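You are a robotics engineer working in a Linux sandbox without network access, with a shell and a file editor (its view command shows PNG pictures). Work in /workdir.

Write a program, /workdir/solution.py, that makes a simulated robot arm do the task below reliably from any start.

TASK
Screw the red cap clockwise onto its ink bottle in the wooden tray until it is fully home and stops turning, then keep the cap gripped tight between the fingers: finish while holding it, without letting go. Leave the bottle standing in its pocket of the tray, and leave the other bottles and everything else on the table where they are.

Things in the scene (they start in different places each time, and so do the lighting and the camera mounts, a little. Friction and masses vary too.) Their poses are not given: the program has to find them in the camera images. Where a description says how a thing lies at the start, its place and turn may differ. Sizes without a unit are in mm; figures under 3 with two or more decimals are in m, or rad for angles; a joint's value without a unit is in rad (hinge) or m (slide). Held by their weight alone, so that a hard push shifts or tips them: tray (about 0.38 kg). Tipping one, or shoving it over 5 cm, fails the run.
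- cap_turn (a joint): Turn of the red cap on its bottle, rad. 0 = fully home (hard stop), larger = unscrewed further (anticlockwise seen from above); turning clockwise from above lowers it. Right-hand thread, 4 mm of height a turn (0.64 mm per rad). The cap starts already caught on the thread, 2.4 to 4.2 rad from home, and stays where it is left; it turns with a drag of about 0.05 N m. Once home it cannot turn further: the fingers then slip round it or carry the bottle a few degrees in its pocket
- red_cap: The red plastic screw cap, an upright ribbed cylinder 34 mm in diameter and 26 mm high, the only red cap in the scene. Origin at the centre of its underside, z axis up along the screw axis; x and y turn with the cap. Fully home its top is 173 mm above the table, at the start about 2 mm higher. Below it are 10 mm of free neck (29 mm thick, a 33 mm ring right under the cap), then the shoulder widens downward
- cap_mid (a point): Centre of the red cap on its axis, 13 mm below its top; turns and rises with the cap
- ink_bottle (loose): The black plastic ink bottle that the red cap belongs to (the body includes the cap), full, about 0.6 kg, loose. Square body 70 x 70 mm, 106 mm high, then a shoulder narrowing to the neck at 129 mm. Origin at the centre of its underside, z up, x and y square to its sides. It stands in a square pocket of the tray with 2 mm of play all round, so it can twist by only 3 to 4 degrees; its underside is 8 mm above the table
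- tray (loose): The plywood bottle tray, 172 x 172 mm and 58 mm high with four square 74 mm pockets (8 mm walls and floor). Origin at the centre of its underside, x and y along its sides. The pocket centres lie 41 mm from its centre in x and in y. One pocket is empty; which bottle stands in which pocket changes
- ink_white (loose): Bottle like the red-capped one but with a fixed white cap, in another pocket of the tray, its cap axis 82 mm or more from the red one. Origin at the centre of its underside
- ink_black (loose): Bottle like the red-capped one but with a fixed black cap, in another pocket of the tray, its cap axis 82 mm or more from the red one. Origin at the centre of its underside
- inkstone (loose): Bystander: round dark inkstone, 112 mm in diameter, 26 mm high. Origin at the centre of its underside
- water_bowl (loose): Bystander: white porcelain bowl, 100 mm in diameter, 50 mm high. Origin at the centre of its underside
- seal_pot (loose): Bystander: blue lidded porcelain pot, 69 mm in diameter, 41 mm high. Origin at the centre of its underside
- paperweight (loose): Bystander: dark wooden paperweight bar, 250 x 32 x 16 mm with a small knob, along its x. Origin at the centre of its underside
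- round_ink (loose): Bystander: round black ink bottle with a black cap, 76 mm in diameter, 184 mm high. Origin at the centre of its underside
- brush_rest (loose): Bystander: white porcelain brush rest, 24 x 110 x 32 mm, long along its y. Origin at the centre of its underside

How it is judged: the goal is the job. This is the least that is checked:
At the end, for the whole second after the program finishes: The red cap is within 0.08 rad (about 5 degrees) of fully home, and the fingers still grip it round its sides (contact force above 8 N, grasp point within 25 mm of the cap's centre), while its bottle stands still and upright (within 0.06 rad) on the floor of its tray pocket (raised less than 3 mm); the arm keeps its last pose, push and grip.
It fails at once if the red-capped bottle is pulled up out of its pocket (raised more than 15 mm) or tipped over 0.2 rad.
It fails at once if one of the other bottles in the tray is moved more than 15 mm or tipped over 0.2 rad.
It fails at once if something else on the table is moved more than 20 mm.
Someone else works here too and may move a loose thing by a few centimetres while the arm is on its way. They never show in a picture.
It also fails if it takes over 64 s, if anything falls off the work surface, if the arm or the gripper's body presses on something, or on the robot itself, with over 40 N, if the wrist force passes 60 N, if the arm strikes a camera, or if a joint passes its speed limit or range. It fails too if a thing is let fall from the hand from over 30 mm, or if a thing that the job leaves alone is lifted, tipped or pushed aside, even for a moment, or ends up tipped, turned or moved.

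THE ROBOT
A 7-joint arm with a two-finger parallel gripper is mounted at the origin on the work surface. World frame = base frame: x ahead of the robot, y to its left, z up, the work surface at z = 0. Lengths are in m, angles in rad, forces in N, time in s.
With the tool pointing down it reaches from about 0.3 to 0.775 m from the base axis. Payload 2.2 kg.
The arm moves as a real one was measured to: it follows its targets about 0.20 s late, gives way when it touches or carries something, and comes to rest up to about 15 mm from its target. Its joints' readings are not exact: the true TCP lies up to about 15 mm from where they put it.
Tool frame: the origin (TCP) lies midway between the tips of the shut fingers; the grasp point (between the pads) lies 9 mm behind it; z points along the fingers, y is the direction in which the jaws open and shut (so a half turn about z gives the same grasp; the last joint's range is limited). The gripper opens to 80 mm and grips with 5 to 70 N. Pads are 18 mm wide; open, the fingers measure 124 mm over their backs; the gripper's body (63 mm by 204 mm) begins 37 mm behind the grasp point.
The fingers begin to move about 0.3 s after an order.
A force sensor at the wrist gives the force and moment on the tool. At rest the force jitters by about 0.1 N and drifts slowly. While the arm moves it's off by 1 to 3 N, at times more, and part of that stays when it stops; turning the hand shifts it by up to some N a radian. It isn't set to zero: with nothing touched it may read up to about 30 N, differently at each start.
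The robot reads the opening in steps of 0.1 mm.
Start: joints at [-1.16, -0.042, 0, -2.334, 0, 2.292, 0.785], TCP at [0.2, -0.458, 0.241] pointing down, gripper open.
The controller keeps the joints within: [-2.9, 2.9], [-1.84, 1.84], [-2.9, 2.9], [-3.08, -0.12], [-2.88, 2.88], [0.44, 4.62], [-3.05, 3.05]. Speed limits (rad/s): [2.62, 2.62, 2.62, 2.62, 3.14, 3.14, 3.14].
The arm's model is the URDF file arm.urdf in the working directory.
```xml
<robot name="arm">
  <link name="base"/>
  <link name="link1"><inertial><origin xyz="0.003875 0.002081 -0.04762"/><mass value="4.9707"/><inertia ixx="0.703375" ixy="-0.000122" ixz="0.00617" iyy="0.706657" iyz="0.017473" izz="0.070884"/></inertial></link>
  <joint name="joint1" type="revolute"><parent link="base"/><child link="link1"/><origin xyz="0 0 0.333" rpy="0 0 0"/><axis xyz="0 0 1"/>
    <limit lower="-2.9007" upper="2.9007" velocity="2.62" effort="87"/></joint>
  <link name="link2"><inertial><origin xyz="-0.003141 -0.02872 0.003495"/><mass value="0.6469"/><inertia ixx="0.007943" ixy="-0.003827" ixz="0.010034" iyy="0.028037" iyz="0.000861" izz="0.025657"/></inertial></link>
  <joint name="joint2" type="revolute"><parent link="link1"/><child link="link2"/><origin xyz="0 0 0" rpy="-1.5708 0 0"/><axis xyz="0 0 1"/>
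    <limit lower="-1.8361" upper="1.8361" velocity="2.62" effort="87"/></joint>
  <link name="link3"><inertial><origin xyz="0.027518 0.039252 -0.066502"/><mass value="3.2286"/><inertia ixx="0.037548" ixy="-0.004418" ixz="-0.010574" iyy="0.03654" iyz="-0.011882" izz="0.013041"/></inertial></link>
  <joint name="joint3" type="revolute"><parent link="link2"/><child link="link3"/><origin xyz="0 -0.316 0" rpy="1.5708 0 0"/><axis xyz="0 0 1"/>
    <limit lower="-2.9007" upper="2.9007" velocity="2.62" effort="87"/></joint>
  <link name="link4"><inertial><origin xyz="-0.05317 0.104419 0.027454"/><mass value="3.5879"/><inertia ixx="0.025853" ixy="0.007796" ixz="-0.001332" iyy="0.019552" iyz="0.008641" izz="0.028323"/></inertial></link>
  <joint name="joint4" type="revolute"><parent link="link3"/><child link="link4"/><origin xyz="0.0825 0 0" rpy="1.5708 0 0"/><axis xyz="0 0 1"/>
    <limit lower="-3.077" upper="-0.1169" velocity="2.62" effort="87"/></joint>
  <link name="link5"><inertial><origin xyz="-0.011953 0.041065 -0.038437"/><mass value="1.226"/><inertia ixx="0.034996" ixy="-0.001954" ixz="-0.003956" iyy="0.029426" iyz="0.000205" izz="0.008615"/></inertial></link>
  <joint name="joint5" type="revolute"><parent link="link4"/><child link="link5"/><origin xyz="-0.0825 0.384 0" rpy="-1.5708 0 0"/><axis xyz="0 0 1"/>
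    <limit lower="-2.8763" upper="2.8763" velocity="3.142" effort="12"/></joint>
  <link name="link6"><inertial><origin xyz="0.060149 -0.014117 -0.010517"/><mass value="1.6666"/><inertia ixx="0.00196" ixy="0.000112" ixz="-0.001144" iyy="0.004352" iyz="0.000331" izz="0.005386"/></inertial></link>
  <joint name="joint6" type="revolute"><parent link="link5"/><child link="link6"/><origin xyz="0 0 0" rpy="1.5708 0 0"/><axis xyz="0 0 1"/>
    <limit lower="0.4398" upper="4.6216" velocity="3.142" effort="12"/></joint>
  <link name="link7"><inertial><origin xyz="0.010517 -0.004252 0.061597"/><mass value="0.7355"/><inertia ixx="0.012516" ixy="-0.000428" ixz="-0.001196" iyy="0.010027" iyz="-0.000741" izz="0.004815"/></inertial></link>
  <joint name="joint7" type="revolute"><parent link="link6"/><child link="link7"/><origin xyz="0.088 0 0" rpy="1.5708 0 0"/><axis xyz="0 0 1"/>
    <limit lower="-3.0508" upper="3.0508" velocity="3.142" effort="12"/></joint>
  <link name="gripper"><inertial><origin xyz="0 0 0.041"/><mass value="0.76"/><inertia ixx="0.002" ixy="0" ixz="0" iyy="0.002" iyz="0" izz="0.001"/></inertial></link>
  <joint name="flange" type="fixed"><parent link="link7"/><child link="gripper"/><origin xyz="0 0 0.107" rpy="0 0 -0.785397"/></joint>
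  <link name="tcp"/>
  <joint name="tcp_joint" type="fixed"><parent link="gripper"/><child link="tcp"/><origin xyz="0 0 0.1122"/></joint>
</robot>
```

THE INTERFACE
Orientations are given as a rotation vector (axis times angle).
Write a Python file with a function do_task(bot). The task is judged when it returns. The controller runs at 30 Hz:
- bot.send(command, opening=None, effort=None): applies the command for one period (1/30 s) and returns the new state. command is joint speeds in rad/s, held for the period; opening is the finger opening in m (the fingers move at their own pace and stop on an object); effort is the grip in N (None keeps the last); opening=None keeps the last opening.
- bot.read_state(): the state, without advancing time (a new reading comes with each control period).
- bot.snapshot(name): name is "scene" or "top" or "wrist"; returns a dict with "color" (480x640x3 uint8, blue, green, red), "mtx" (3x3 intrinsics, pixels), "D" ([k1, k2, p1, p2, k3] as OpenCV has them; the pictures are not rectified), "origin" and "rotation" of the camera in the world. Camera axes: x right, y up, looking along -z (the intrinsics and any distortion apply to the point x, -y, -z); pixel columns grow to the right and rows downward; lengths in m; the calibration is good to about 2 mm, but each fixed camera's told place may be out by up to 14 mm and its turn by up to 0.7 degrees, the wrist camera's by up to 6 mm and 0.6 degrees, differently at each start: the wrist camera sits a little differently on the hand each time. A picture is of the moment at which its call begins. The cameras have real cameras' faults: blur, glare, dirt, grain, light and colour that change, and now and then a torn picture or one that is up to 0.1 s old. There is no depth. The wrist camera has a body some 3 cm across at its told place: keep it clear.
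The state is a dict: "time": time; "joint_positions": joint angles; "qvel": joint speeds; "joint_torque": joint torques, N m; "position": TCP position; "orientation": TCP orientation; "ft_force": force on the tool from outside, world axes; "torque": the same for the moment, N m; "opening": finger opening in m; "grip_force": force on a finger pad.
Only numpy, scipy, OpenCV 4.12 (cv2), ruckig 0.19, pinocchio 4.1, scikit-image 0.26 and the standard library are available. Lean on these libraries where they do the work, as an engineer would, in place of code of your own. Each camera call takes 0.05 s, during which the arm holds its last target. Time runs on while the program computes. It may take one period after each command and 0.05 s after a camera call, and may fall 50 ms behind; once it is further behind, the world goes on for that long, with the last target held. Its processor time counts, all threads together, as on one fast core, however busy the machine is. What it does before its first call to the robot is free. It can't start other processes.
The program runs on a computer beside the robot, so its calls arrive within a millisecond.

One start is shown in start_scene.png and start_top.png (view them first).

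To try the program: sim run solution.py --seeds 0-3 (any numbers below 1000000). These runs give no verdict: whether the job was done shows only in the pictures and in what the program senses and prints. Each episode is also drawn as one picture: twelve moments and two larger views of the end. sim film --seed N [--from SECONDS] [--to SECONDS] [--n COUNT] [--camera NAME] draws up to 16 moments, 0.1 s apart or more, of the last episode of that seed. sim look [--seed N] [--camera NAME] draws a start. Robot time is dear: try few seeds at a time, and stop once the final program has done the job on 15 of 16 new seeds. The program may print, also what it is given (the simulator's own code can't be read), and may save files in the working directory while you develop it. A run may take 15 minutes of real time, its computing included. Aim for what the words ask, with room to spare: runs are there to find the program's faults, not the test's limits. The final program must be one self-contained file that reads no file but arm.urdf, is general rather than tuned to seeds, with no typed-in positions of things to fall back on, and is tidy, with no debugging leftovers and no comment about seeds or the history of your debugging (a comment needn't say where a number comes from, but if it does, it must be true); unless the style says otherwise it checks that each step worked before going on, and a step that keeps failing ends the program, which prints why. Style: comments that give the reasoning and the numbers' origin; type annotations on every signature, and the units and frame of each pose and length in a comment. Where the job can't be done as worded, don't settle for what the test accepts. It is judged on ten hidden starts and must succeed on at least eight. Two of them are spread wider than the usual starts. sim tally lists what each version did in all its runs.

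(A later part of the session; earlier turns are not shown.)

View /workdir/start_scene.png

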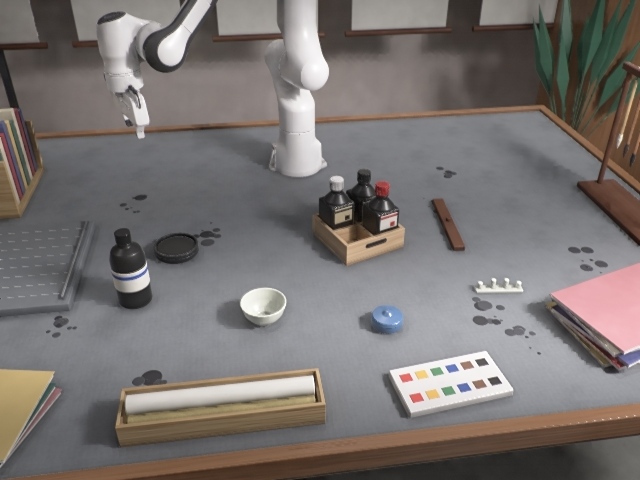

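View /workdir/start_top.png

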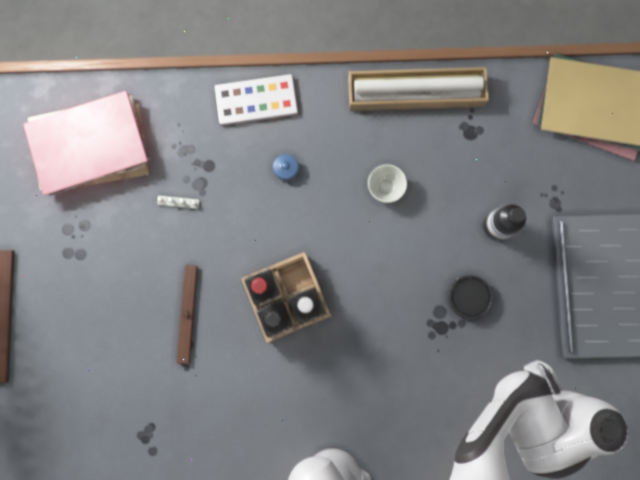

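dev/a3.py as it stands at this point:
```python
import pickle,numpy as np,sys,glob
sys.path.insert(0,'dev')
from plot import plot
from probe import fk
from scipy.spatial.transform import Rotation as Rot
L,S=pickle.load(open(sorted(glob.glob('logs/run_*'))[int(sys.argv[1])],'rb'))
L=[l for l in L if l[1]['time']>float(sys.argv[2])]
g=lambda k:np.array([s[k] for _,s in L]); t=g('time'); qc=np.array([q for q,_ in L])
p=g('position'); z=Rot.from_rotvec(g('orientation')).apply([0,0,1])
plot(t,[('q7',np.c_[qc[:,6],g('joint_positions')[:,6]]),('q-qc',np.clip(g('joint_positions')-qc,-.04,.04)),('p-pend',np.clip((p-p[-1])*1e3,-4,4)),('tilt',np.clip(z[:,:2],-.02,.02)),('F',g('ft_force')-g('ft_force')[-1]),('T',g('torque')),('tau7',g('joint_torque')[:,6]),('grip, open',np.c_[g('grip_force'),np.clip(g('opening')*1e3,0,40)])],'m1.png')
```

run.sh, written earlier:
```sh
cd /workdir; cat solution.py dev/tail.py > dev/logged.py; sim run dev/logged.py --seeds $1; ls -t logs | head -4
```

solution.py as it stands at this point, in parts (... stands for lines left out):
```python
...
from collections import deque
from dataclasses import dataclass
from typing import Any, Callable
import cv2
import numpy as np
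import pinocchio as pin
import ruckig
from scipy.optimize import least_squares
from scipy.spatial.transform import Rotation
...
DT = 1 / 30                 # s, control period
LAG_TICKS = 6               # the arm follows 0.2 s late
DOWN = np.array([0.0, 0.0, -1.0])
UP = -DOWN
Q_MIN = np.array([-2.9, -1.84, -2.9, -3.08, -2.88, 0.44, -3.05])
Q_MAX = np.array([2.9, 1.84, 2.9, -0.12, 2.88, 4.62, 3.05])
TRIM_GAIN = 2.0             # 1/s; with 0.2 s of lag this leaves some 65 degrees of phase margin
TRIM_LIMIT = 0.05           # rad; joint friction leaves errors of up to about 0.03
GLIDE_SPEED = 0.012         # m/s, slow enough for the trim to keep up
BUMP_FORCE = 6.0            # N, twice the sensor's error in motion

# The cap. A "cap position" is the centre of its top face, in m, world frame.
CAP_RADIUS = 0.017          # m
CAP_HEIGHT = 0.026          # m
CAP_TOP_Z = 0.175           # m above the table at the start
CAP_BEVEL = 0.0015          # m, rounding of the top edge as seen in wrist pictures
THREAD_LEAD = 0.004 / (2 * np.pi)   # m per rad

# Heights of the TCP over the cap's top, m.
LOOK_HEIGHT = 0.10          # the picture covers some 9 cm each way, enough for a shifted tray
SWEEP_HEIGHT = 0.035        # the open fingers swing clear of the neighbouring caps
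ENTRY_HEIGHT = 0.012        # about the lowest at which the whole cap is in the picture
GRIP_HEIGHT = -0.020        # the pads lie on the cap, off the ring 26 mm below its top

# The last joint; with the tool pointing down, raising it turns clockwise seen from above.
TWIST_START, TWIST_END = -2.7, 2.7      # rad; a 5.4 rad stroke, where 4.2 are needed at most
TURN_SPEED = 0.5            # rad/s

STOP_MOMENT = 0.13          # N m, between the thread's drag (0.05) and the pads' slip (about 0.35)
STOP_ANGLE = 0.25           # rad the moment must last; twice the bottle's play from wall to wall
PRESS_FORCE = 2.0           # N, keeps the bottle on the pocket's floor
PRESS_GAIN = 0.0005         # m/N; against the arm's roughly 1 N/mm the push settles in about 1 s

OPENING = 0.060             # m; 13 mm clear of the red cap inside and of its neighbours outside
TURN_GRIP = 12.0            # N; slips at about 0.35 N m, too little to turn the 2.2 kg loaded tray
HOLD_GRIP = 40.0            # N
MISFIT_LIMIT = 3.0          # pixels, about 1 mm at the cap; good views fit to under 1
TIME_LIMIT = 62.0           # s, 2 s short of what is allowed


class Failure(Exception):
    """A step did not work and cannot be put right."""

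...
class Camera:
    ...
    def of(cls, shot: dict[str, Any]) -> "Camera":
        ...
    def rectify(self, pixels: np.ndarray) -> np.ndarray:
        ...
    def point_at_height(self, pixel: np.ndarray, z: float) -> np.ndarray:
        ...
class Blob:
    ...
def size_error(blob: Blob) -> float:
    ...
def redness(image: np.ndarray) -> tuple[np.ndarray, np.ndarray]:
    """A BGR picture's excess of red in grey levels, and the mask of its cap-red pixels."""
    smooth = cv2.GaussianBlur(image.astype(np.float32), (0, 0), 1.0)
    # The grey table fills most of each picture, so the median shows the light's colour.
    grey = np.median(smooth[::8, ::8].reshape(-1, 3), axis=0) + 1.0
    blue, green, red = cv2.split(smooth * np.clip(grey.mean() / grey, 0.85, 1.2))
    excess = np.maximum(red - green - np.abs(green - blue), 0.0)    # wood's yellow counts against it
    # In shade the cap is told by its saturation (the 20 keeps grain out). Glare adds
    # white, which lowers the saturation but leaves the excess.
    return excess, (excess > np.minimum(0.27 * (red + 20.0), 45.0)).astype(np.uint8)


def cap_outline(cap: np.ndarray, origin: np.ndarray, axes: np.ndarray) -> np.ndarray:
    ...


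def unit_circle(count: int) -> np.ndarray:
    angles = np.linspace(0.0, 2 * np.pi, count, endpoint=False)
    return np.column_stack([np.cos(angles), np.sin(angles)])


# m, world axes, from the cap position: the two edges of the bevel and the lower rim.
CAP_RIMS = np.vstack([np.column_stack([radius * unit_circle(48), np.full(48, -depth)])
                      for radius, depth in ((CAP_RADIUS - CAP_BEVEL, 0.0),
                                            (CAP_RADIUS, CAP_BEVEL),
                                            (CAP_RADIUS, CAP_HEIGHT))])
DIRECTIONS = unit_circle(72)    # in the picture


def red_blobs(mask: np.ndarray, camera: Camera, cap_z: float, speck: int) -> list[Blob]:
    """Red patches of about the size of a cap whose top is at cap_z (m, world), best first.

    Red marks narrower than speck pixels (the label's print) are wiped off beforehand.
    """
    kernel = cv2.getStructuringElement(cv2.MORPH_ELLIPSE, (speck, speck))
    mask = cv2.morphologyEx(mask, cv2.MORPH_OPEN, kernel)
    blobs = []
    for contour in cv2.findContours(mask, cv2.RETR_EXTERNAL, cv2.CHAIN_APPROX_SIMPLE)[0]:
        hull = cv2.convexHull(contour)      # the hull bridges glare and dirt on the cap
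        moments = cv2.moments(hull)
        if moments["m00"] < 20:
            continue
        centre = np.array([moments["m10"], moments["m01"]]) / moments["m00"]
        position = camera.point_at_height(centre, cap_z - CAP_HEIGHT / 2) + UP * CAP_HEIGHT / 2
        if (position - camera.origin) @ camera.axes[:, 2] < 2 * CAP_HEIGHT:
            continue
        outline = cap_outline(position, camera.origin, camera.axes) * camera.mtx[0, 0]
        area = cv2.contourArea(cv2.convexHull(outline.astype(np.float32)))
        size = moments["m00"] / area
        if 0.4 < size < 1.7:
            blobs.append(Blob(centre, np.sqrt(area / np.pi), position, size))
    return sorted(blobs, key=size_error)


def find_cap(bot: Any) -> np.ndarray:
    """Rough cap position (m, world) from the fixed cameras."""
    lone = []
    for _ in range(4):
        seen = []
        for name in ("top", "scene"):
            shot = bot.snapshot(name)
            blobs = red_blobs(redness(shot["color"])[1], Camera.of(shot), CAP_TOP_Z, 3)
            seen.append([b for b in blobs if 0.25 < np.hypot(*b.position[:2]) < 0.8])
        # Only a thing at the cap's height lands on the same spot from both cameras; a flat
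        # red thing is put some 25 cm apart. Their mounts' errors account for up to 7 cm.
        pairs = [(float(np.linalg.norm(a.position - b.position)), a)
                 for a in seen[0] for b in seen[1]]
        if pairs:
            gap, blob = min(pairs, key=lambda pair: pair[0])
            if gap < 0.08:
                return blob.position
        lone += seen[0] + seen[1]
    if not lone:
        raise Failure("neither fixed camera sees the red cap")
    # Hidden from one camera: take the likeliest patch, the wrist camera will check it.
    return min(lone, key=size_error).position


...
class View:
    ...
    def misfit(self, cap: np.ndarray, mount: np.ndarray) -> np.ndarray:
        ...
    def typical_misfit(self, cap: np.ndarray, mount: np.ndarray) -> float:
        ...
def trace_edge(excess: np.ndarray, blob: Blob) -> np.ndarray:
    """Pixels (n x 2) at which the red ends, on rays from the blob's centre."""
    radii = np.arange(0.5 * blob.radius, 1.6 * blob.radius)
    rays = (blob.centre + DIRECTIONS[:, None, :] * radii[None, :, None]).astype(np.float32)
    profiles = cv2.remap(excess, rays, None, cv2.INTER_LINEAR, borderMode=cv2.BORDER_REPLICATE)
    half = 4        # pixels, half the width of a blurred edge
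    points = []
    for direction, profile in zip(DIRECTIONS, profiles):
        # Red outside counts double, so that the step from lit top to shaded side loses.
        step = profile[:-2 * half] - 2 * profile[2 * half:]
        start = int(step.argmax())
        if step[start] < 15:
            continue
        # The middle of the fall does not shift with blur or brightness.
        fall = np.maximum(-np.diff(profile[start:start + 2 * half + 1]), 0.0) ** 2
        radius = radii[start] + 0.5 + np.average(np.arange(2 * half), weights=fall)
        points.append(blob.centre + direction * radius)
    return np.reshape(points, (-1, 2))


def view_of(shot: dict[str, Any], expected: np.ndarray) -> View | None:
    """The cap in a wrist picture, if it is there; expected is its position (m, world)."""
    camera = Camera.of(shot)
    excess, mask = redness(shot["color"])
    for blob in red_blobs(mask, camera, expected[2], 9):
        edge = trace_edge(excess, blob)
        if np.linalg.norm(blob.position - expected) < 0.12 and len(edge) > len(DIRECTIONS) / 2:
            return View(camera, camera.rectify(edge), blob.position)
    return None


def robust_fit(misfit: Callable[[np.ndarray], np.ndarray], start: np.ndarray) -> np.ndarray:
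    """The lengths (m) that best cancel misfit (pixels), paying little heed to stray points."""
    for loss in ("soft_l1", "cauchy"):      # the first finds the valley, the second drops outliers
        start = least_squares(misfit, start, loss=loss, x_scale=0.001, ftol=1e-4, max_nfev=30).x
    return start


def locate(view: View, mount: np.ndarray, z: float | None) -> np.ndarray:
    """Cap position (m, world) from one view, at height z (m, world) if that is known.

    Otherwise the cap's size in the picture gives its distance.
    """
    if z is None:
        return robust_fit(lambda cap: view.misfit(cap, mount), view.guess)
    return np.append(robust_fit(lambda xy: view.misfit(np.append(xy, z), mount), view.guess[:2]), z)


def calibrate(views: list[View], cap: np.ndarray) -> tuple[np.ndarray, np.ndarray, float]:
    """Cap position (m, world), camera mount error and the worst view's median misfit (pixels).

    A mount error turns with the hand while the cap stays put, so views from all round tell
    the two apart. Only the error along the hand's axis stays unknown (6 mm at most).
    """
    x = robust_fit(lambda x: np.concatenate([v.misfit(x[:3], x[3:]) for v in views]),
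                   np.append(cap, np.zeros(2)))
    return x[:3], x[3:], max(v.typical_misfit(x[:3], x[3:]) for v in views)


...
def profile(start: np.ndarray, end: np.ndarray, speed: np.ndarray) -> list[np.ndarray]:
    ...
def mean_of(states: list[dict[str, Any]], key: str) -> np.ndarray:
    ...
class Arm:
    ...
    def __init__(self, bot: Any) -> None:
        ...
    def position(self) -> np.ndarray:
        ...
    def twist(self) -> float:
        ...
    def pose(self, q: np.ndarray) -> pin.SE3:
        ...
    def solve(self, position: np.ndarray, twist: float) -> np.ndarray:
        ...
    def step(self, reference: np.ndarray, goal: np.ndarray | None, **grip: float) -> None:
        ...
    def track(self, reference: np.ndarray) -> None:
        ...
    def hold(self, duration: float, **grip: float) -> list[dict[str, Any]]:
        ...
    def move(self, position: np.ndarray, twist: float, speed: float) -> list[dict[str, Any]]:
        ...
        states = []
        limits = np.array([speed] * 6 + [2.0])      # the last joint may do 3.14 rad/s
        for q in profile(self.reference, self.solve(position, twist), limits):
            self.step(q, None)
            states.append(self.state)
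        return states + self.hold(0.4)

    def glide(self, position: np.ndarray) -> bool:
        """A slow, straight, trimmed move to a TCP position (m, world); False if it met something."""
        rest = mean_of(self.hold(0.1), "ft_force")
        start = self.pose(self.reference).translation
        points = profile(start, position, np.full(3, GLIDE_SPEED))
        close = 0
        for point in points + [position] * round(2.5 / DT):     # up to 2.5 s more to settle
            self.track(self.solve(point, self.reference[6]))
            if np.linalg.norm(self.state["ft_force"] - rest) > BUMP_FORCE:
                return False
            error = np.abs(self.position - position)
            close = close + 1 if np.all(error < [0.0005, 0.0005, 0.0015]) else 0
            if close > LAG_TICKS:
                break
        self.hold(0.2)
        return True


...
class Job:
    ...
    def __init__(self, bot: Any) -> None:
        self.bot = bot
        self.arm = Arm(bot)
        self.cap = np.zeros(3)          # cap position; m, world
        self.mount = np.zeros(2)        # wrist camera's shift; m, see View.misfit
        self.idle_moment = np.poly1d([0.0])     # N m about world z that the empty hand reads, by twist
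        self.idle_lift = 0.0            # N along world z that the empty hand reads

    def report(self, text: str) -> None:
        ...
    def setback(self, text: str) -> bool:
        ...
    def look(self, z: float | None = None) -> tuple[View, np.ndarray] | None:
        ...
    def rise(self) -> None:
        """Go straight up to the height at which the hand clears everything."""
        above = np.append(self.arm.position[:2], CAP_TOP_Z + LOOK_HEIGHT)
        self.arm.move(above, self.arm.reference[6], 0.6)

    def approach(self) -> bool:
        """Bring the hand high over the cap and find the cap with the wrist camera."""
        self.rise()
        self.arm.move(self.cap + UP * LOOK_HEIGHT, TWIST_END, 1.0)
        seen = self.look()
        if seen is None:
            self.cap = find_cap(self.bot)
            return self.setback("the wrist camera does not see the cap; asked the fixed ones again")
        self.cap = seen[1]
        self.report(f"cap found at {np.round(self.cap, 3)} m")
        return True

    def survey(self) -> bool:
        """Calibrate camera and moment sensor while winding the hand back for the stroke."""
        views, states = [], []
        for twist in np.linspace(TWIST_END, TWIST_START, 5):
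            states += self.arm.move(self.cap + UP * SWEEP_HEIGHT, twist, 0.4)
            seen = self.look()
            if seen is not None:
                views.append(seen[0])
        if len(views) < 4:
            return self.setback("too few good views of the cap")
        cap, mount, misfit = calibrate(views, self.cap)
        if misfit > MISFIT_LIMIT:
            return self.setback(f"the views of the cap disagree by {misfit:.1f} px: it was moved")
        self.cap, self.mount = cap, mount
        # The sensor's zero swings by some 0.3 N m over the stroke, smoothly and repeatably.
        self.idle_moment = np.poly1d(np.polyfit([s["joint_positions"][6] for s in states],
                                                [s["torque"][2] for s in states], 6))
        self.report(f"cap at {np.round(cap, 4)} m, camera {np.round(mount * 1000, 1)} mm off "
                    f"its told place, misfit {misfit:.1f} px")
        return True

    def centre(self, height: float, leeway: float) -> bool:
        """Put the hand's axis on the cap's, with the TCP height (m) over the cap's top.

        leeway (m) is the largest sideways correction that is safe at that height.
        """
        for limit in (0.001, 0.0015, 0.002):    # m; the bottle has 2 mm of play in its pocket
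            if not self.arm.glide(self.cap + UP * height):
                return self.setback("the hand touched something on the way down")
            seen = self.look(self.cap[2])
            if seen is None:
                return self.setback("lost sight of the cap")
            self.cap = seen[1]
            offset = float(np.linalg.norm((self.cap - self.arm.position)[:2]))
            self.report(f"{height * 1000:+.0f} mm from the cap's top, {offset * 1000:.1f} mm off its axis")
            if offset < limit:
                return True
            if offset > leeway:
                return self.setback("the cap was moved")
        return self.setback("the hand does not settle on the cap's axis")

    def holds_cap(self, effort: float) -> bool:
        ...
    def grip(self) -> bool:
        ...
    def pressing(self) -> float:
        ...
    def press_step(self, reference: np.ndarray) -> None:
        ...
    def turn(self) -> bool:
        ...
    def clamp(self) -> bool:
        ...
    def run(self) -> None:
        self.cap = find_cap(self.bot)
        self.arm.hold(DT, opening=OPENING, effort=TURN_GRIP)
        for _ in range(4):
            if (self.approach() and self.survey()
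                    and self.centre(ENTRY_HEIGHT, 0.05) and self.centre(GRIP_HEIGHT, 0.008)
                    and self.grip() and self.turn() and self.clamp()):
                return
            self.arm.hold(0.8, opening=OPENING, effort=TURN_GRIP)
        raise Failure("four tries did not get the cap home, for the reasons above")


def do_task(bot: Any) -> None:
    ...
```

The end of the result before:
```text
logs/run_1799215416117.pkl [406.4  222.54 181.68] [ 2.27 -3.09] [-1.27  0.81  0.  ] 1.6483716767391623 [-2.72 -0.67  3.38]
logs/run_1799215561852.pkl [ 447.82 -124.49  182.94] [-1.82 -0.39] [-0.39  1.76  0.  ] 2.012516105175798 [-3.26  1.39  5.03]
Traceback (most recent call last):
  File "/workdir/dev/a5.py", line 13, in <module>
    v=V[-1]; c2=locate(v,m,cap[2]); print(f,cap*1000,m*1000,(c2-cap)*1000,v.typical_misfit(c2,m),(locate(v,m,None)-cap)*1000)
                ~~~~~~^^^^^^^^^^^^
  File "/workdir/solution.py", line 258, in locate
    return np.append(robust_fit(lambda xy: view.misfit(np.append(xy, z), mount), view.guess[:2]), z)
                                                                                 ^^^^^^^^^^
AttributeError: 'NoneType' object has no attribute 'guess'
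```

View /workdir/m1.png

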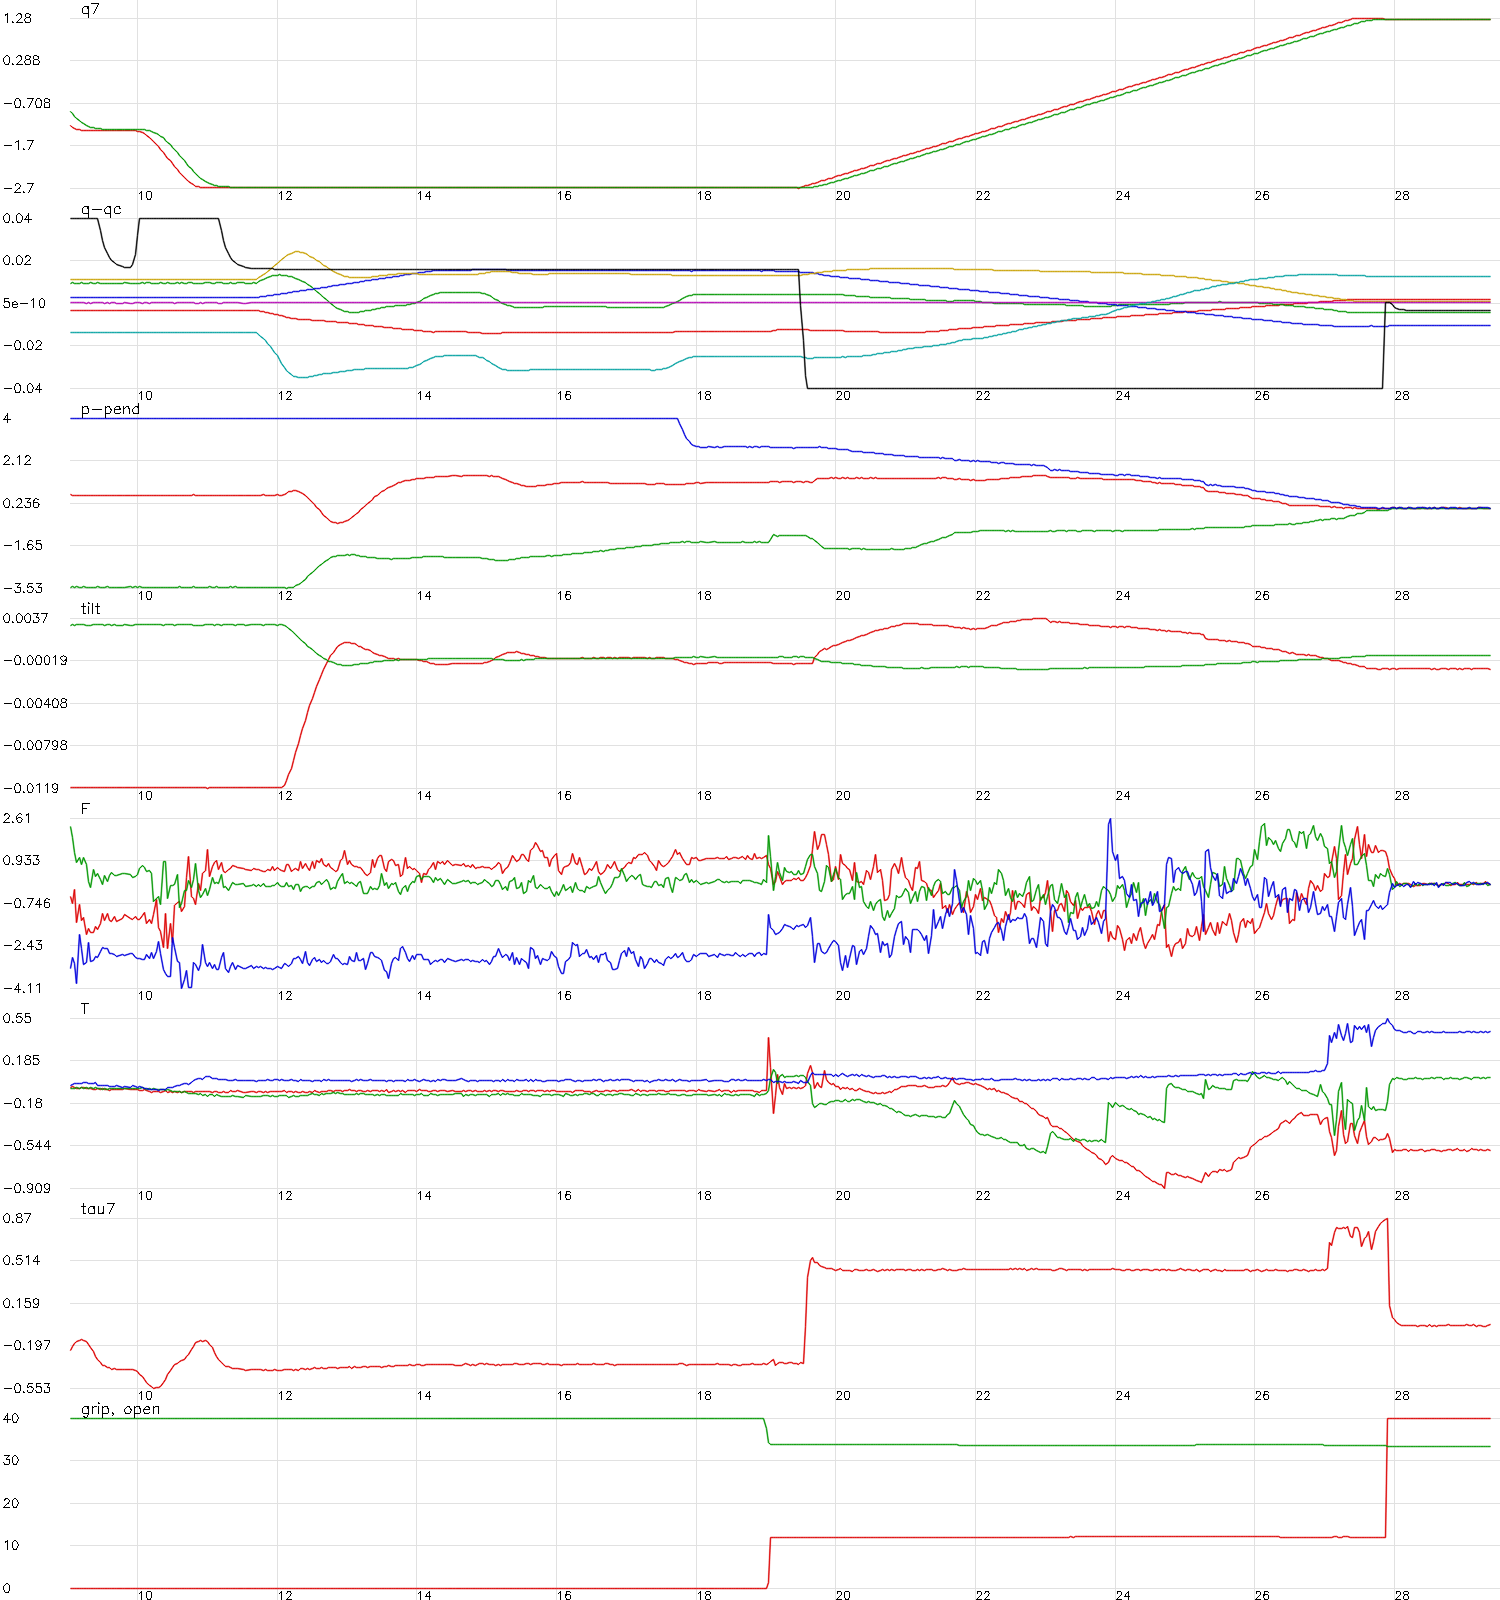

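```bash
cd /workdir; cat > dev/a6.py <<'E'
import pickle,sys,glob; sys.path.insert(0,'.')
from solution import *
L,S=pickle.load(open(sorted(glob.glob('logs/run_*'))[2],'rb'))
W=[(st,im) for n,_,st,im in S if n=='wrist' and 14.3<st['time']<19.3]
ims=[]
for st,im in W[:3]:
    ex,mask=redness(im['color']); print(st['time'],red_blobs(mask,Camera.of(im),.1807,9))
    ims.append(np.vstack([im['color'],cv2.merge([mask*100,mask*0,np.clip(ex*2,0,255).astype(np.uint8)])]))
cv2.imwrite('m1.png',np.hstack(ims))
E
python3 dev/a6.py
```

View /workdir/m1.png

```text
14.3833 [Blob(centre=array([331.8096173 , 348.67703827]), radius=np.float64(70.71285168132897), position=array([ 0.49953853, -0.16050906,  0.1807    ]), size=0.9564624060306681)]
17.9 []
18.0167 [Blob(centre=array([329.36705604, 400.1247919 ]), radius=np.float64(94.92927693631273), position=array([ 0.49014311, -0.16166244,  0.1807    ]), size=0.4278774758210837)]
```

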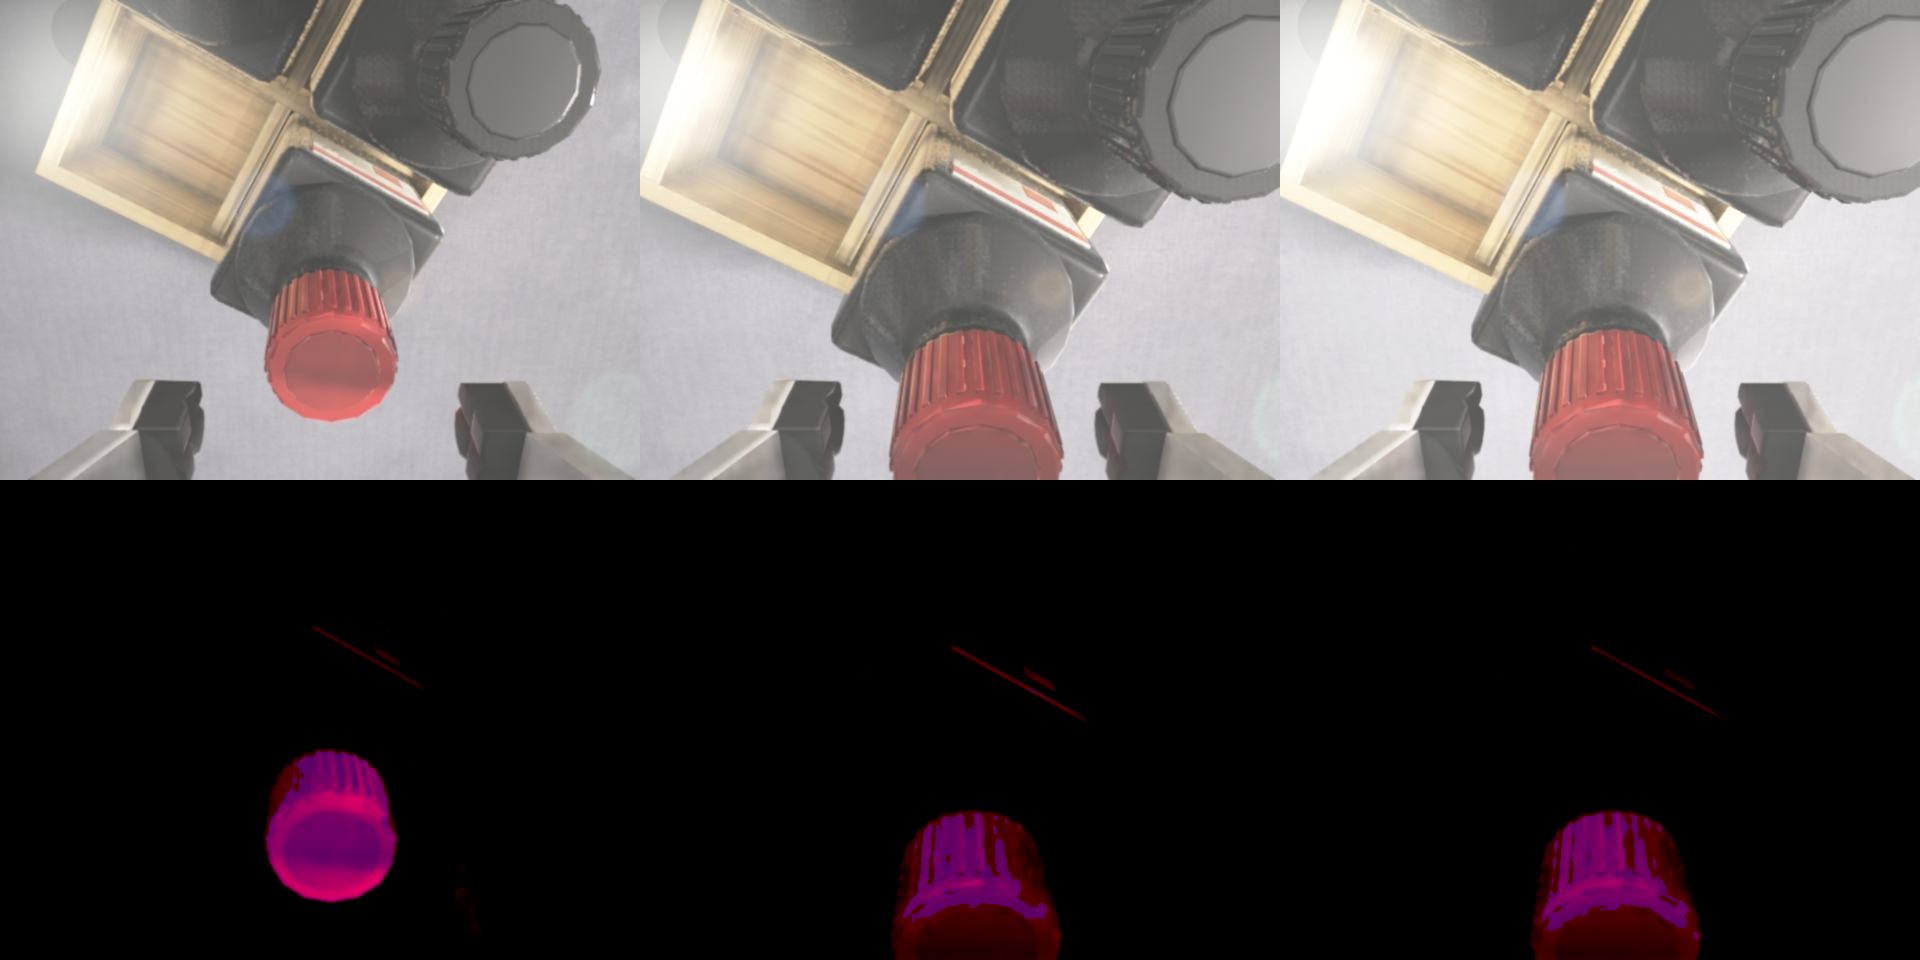

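```bash
cd /workdir; cat > dev/ed4.py <<'E'
s=open('solution.py').read()
def rep(a,b):
    global s
    assert a in s,a
    s=s.replace(a,b)
rep('''excess of red in grey levels, and the mask of its cap-red pixels."""''','''excess of red in grey levels, and that as a score: over 1 is cap-red."""''')
rep("(excess > np.minimum(0.27 * (red + 20.0), 45.0)).astype(np.uint8)","excess / np.minimum(0.27 * (red + 20.0), 45.0)")
rep("cv2.morphologyEx(mask,","cv2.morphologyEx(mask.astype(np.uint8),")
rep('''    for _ in range(4):
        seen = []''','''    for level in RED_LEVELS * 2:        # twice through, in case a picture was torn
        seen = []''')
rep('redness(shot["color"])[1], Camera','redness(shot["color"])[1] > level, Camera')
rep("step[start] < 15","step[start] < 10")
rep("MISFIT_LIMIT =","RED_LEVELS = (1.0, 0.65, 0.4)   # redness scores tried in turn; lens flare can halve the cap's\nMISFIT_LIMIT =")
a=s.index('def view_of'); b=s.index('def robust_fit')
s=s[:a]+s[b:]
rep('def calibrate(','''def view_of(shot: dict[str, Any], expected: np.ndarray) -> View | None:
    """A red thing with the cap's outline in a wrist picture, near expected (m, world)."""
    camera = Camera.of(shot)
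    excess, score = redness(shot["color"])
    as_told = np.zeros(2)
    for level in RED_LEVELS:
        for blob in red_blobs(score > level, camera, expected[2], 9):
            edge = trace_edge(excess, blob)
            if len(edge) < len(DIRECTIONS) / 2:
                continue
            view = View(camera, camera.rectify(edge), blob.position)
            cap = view.guess = locate(view, as_told, None)
            # Sideways the cap may have been moved; its height is off by the robot's errors only.
            if (view.typical_misfit(cap, as_told) < MISFIT_LIMIT
                    and np.all(np.abs(cap - expected) < [0.12, 0.12, 0.03])):
                return view
    return None


def calibrate(''')
open('solution.py','w').write(s)
E
python3 dev/ed4.py; python3 dev/a5.py
```

View /workdir/m1.png

```text
logs/run_1799215416117.pkl [406.4  222.54 181.68] [ 2.27 -3.09] [-1.27  0.81  0.  ] 1.6483722024384557 [-2.72 -0.67  3.38]
logs/run_1799215561852.pkl [ 447.82 -124.49  182.94] [-1.82 -0.39] [-0.39  1.76  0.  ] 2.012357437582521 [-3.26  1.39  5.03]
logs/run_1799215589020.pkl [ 492.25 -164.23  180.64] [-2.62 -5.54] [0.21 0.89 0.  ] 0.6762508152183355 [-0.26  0.87  0.78]
[  17.06   15.31    3.16   29.78   17.21  406.23  222.84  183.35    2.03   -2.47  447.82 -124.27  184.58   -2.02    0.09  492.36 -163.93  182.23   -2.77
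   -4.96] 1.129831578495299
   0 [1.96 0.29 0.35] 0.38
   0 [ 0.11  0.33 -0.91] 0.44
   0 [0.26 0.11 0.2 ] 0.57
   0 [-0.1  -0.69 -0.63] 0.73
   0 [ 0.46 -0.85 -0.4 ] 0.39
   0 [ 0.64 -0.06 -0.24] 0.42
   0 [ 0.08  0.21 -0.7 ] 0.69
   0 [-1.74 -0.45  1.62] 0.56
   0 [-1.76 -0.47  1.7 ] 0.61
   1 [ 0.34 -2.22  2.14] 0.57
   1 [ 0.26 -0.12 -0.32] 0.75
   1 [ 0.21 -0.08 -0.17] 0.58
   1 [-0.64 -0.29 -0.63] 0.44
   1 [-0.09 -0.73 -0.29] 0.6
   1 [ 0.26 -0.31 -0.15] 0.54
   1 [-0.2   0.38 -0.06] 0.63
   1 [-2.21  1.04  2.98] 0.85
   2 [ 0.53 -1.27  0.01] 0.41
   2 [ 0.17 -0.28 -0.17] 0.54
   2 [-0.24  0.06 -0.45] 0.61
   2 [-0.43 -0.11 -0.08] 0.59
   2 [ 0.03 -0.6  -0.29] 0.54
   2 [ 0.2  -0.38 -0.19] 0.52
   2 [ 0.22  0.04 -0.76] 0.65
   2 [ 0.6   0.54 -1.07] 0.76
   2 [ 0.59  0.52 -1.04] 0.8
   2 [ 0.61  0.52 -1.07] 0.84
[  17.29   16.22    2.88   24.88   17.05  406.23  222.86  182.19    2.02   -2.32  447.82 -124.28  183.41   -2.03    0.22  492.35 -163.94  181.17   -2.77
   -4.77] 1.108369365505613
   0 [1.97 0.25 0.73] 0.4
   0 [ 0.11  0.26 -0.8 ] 0.42
   0 [0.3  0.11 0.27] 0.44
   0 [-0.13 -0.75 -0.67] 0.62
   0 [ 0.49 -0.89 -0.47] 0.36
   0 [ 0.67 -0.07 -0.3 ] 0.37
   0 [ 0.02  0.18 -0.53] 0.47
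   0 [-1.35 -0.05  0.65] 0.59
   0 [-1.37 -0.09  0.72] 0.69
   1 [ 0.38 -2.21  2.07] 0.44
   1 [ 0.23 -0.19 -0.18] 0.72
   1 [ 0.17 -0.11 -0.14] 0.46
   1 [-0.65 -0.28 -0.65] 0.39
   1 [-0.09 -0.74 -0.35] 0.5
   1 [ 0.17 -0.32 -0.02] 0.5
   1 [-0.34  0.39  0.16] 0.53
   1 [-1.65  1.17  1.76] 0.82
   2 [ 0.57 -1.26  0.17] 0.45
   2 [ 0.18 -0.24 -0.22] 0.56
   2 [-0.21  0.04 -0.41] 0.57
   2 [-0.47 -0.1  -0.14] 0.46
   2 [ 0.02 -0.54 -0.2 ] 0.44
   2 [ 0.24 -0.35 -0.26] 0.46
   2 [ 0.22  0.02 -0.67] 0.52
   2 [ 0.55  0.52 -1.03] 0.68
   2 [ 0.48  0.46 -0.9 ] 0.74
   2 [ 0.47  0.46 -0.89] 0.74
```

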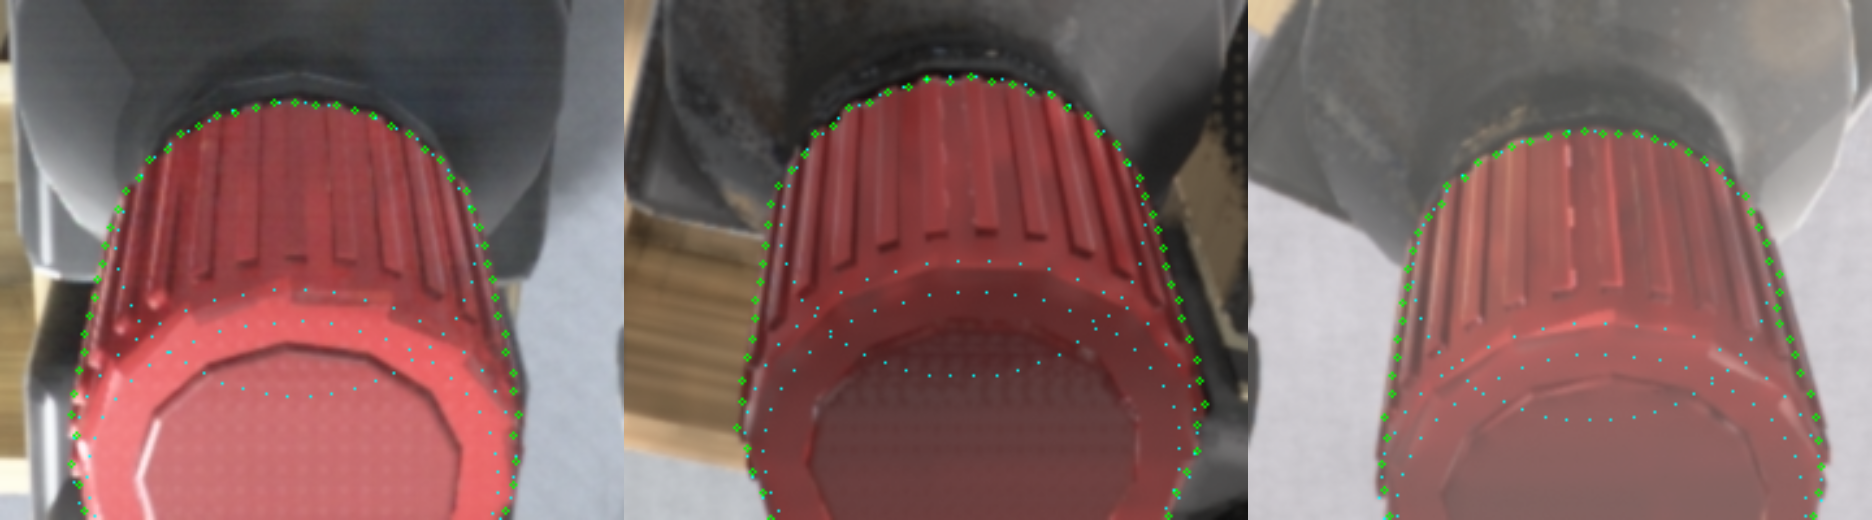

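```bash
cd /workdir; cat > dev/ed5.py <<'E'
s=open('solution.py').read()
def rep(a,b):
    global s
    assert a in s,a
    s=s.replace(a,b)
rep("CAP_BEVEL = 0.0015           # m, rounding of the top edge as seen in wrist pictures\n","") if "CAP_BEVEL = 0.0015           #" in s else rep([l for l in s.splitlines(True) if l.startswith("CAP_BEVEL")][0],"")
a=s.index("# m, world axes, from the cap position: the two"); b=s.index("DIRECTIONS = ")
s=s[:a]+'''# m, world axes, from the cap position: the top's edge and the two ends of the ribs.
# The radii and the ribs' start were fitted to wrist pictures.
CAP_RIMS = np.vstack([np.column_stack([radius * unit_circle(48), np.full(48, -depth)])
                      for radius, depth in ((0.0155, 0.0), (0.0172, 0.003), (0.0172, CAP_HEIGHT))])
'''+s[b:]
rep("GRIP_HEIGHT = -0.020        # the pads lie on the cap, off the ring 26 mm below its top","GRIP_HEIGHT = -0.021        # the 18 mm pads lie on the cap, 5 mm short of the ring under it")
rep("BUMP_FORCE = 6.0            # N, twice the sensor's error in motion\n","BUMP_FORCE = 6.0            # N, twice the sensor's error in motion\nTOUCH_FORCE = 3.0           # N; while gliding, the vertical reading strays by about 1 N\n")
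rep('''    def glide(self, position: np.ndarray) -> bool:
        """A slow, straight, trimmed move to a TCP position (m, world); False if it met something."""
''','''    def glide(self, position: np.ndarray, force: float = BUMP_FORCE) -> bool:
        """A slow, straight, trimmed move to a TCP position (m, world).

        Breaks off and returns False once something pushes on the hand with force (N).
        """
''')
rep('''        close = 0
        for point''','''        close = pushed = 0
        for point''')
rep('''            if np.linalg.norm(self.state["ft_force"] - rest) > BUMP_FORCE:
                return False
''','''            pushed = pushed + 1 if np.linalg.norm(self.state["ft_force"] - rest) > force else 0
            if pushed > 2:      # a spike of noise is shorter
                return False
''')
rep('''        self.idle_moment = np.poly1d([0.0])     # N m about world z that the empty hand reads, by twist
''','''        self.calibrated = False
        self.z_shift = 0.0              # m, the cap's height by touch less that by sight
        self.idle_moment = np.poly1d([0.0])     # N m about world z that the empty hand reads, by twist
''')
rep('''        self.arm.move(self.cap + UP * LOOK_HEIGHT, TWIST_END, 1.0)
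        seen = self.look()
''','''        self.arm.move(self.cap + UP * LOOK_HEIGHT, TWIST_START if self.calibrated else TWIST_END, 1.0)
        seen = self.look(self.cap[2] if self.calibrated else None)
''')
rep('''            self.cap = find_cap(self.bot)
            return''','''            self.cap[:2] = find_cap(self.bot)[:2]
            return''')
rep('''    def centre(self''','''    def touch(self) -> bool:
        """Feel the cap's top with the shut fingers, for the height that sight cannot settle."""
        arm = self.arm
        arm.hold(DT, opening=0.0)
        arm.move(self.cap + UP * 0.022, TWIST_START, 0.4)
        touched = not arm.glide(self.cap + DOWN * 0.015, TOUCH_FORCE)
        z_shift = float(arm.position[2] - self.cap[2])
        arm.move(self.cap + UP * SWEEP_HEIGHT, TWIST_START, 0.4)
        arm.hold(DT, opening=OPENING)
        if not touched or abs(z_shift) > 0.013:     # 6 mm for the camera, as much again for sight
            return self.setback("the fingers did not meet the cap's top where it was seen")
        self.z_shift, self.calibrated = z_shift, True
        self.report(f"the cap's top is {z_shift * 1000:+.1f} mm from where it was seen")
        return True

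    def centre(self''')
rep("glide(self.cap + UP * height)","glide(self.cap + UP * (height + self.z_shift))")
rep('''            if (self.approach() and self.survey()
''','''            if (self.approach() and (self.calibrated or (self.survey() and self.touch()))
''')
rep('''        self.arm.move(above, self.arm.reference[6], 0.6)''','''        self.arm.move(above, self.arm.reference[6], 0.6)''')
rep("self.arm.move(self.cap + UP * SWEEP_HEIGHT, twist, 0.4)","self.arm.move(self.cap + UP * SWEEP_HEIGHT, twist, 0.4)")
open('solution.py','w').write(s)
E
python3 dev/ed5.py; bash dev/run.sh 2,4,5; python3 dev/a3.py -1 11
```

View /workdir/m1.png

```text
seed 2: ran (39.38 s)
  peaks (forces smoothed over 0.04 s; joint_speed as a share of its limit): {'wrist_N': 3.57, 'joint_speed': 0.64}
  printed:
      3.1 s  cap found at [ 0.494 -0.159  0.181] m
     11.6 s  cap at [ 0.4923 -0.1642  0.1813] m, camera [-2.7 -5.5] mm off its told place, misfit 0.6 px
     16.2 s  the cap's top is -0.3 mm from where it was seen
     21.6 s  +12 mm from the cap's top, 1.3 mm off its axis
     22.9 s  +12 mm from the cap's top, 0.2 mm off its axis
     26.6 s  -21 mm from the cap's top, 0.7 mm off its axis
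     36.0 s  the cap stopped after about 3.65 rad, resisting with 0.32 N m
     37.4 s  cap home and held with 40 N, pressing down with 1.6 N
seed 4: ran (41.38 s)
  peaks (forces smoothed over 0.04 s; joint_speed as a share of its limit): {'wrist_N': 5.59, 'joint_speed': 0.62}
  printed:
      3.6 s  cap found at [0.662 0.148 0.179] m
     11.9 s  cap at [0.6626 0.1478 0.1791] m, camera [-1.7 -0. ] mm off its told place, misfit 0.7 px
     16.5 s  the cap's top is +3.5 mm from where it was seen
     19.4 s  +12 mm from the cap's top, 1.2 mm off its axis
     22.9 s  +12 mm from the cap's top, 0.2 mm off its axis
     27.7 s  -21 mm from the cap's top, 0.6 mm off its axis
     38.0 s  the cap stopped after about 4.12 rad, resisting with 0.31 N m
     39.4 s  cap home and held with 40 N, pressing down with 1.6 N
seed 5: ran (40.55 s)
  peaks (forces smoothed over 0.04 s; joint_speed as a share of its limit): {'wrist_N': 3.91, 'joint_speed': 0.62}
  printed:
      3.8 s  cap found at [0.499 0.227 0.18 ] m
     12.2 s  cap at [0.501  0.231  0.1789] m, camera [-3.3  3.1] mm off its told place, misfit 0.7 px
     16.5 s  the cap's top is +2.2 mm from where it was seen
     21.6 s  +12 mm from the cap's top, 1.2 mm off its axis
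     23.6 s  +12 mm from the cap's top, 0.3 mm off its axis
     28.5 s  -21 mm from the cap's top, 0.7 mm off its axis
     37.2 s  the cap stopped after about 3.30 rad, resisting with 0.25 N m
     38.6 s  cap home and held with 40 N, pressing down with 3.8 N
seed 2 drawn, picture: /workdir/pics/film_7_2.png
seed 4 drawn, picture: /workdir/pics/film_7_4.png
seed 5 drawn, picture: /workdir/pics/film_7_5.png
3 run
run_1799215761954.pkl
run_1799215760581.pkl
run_1799215757860.pkl
run_1799215589020.pkl
```

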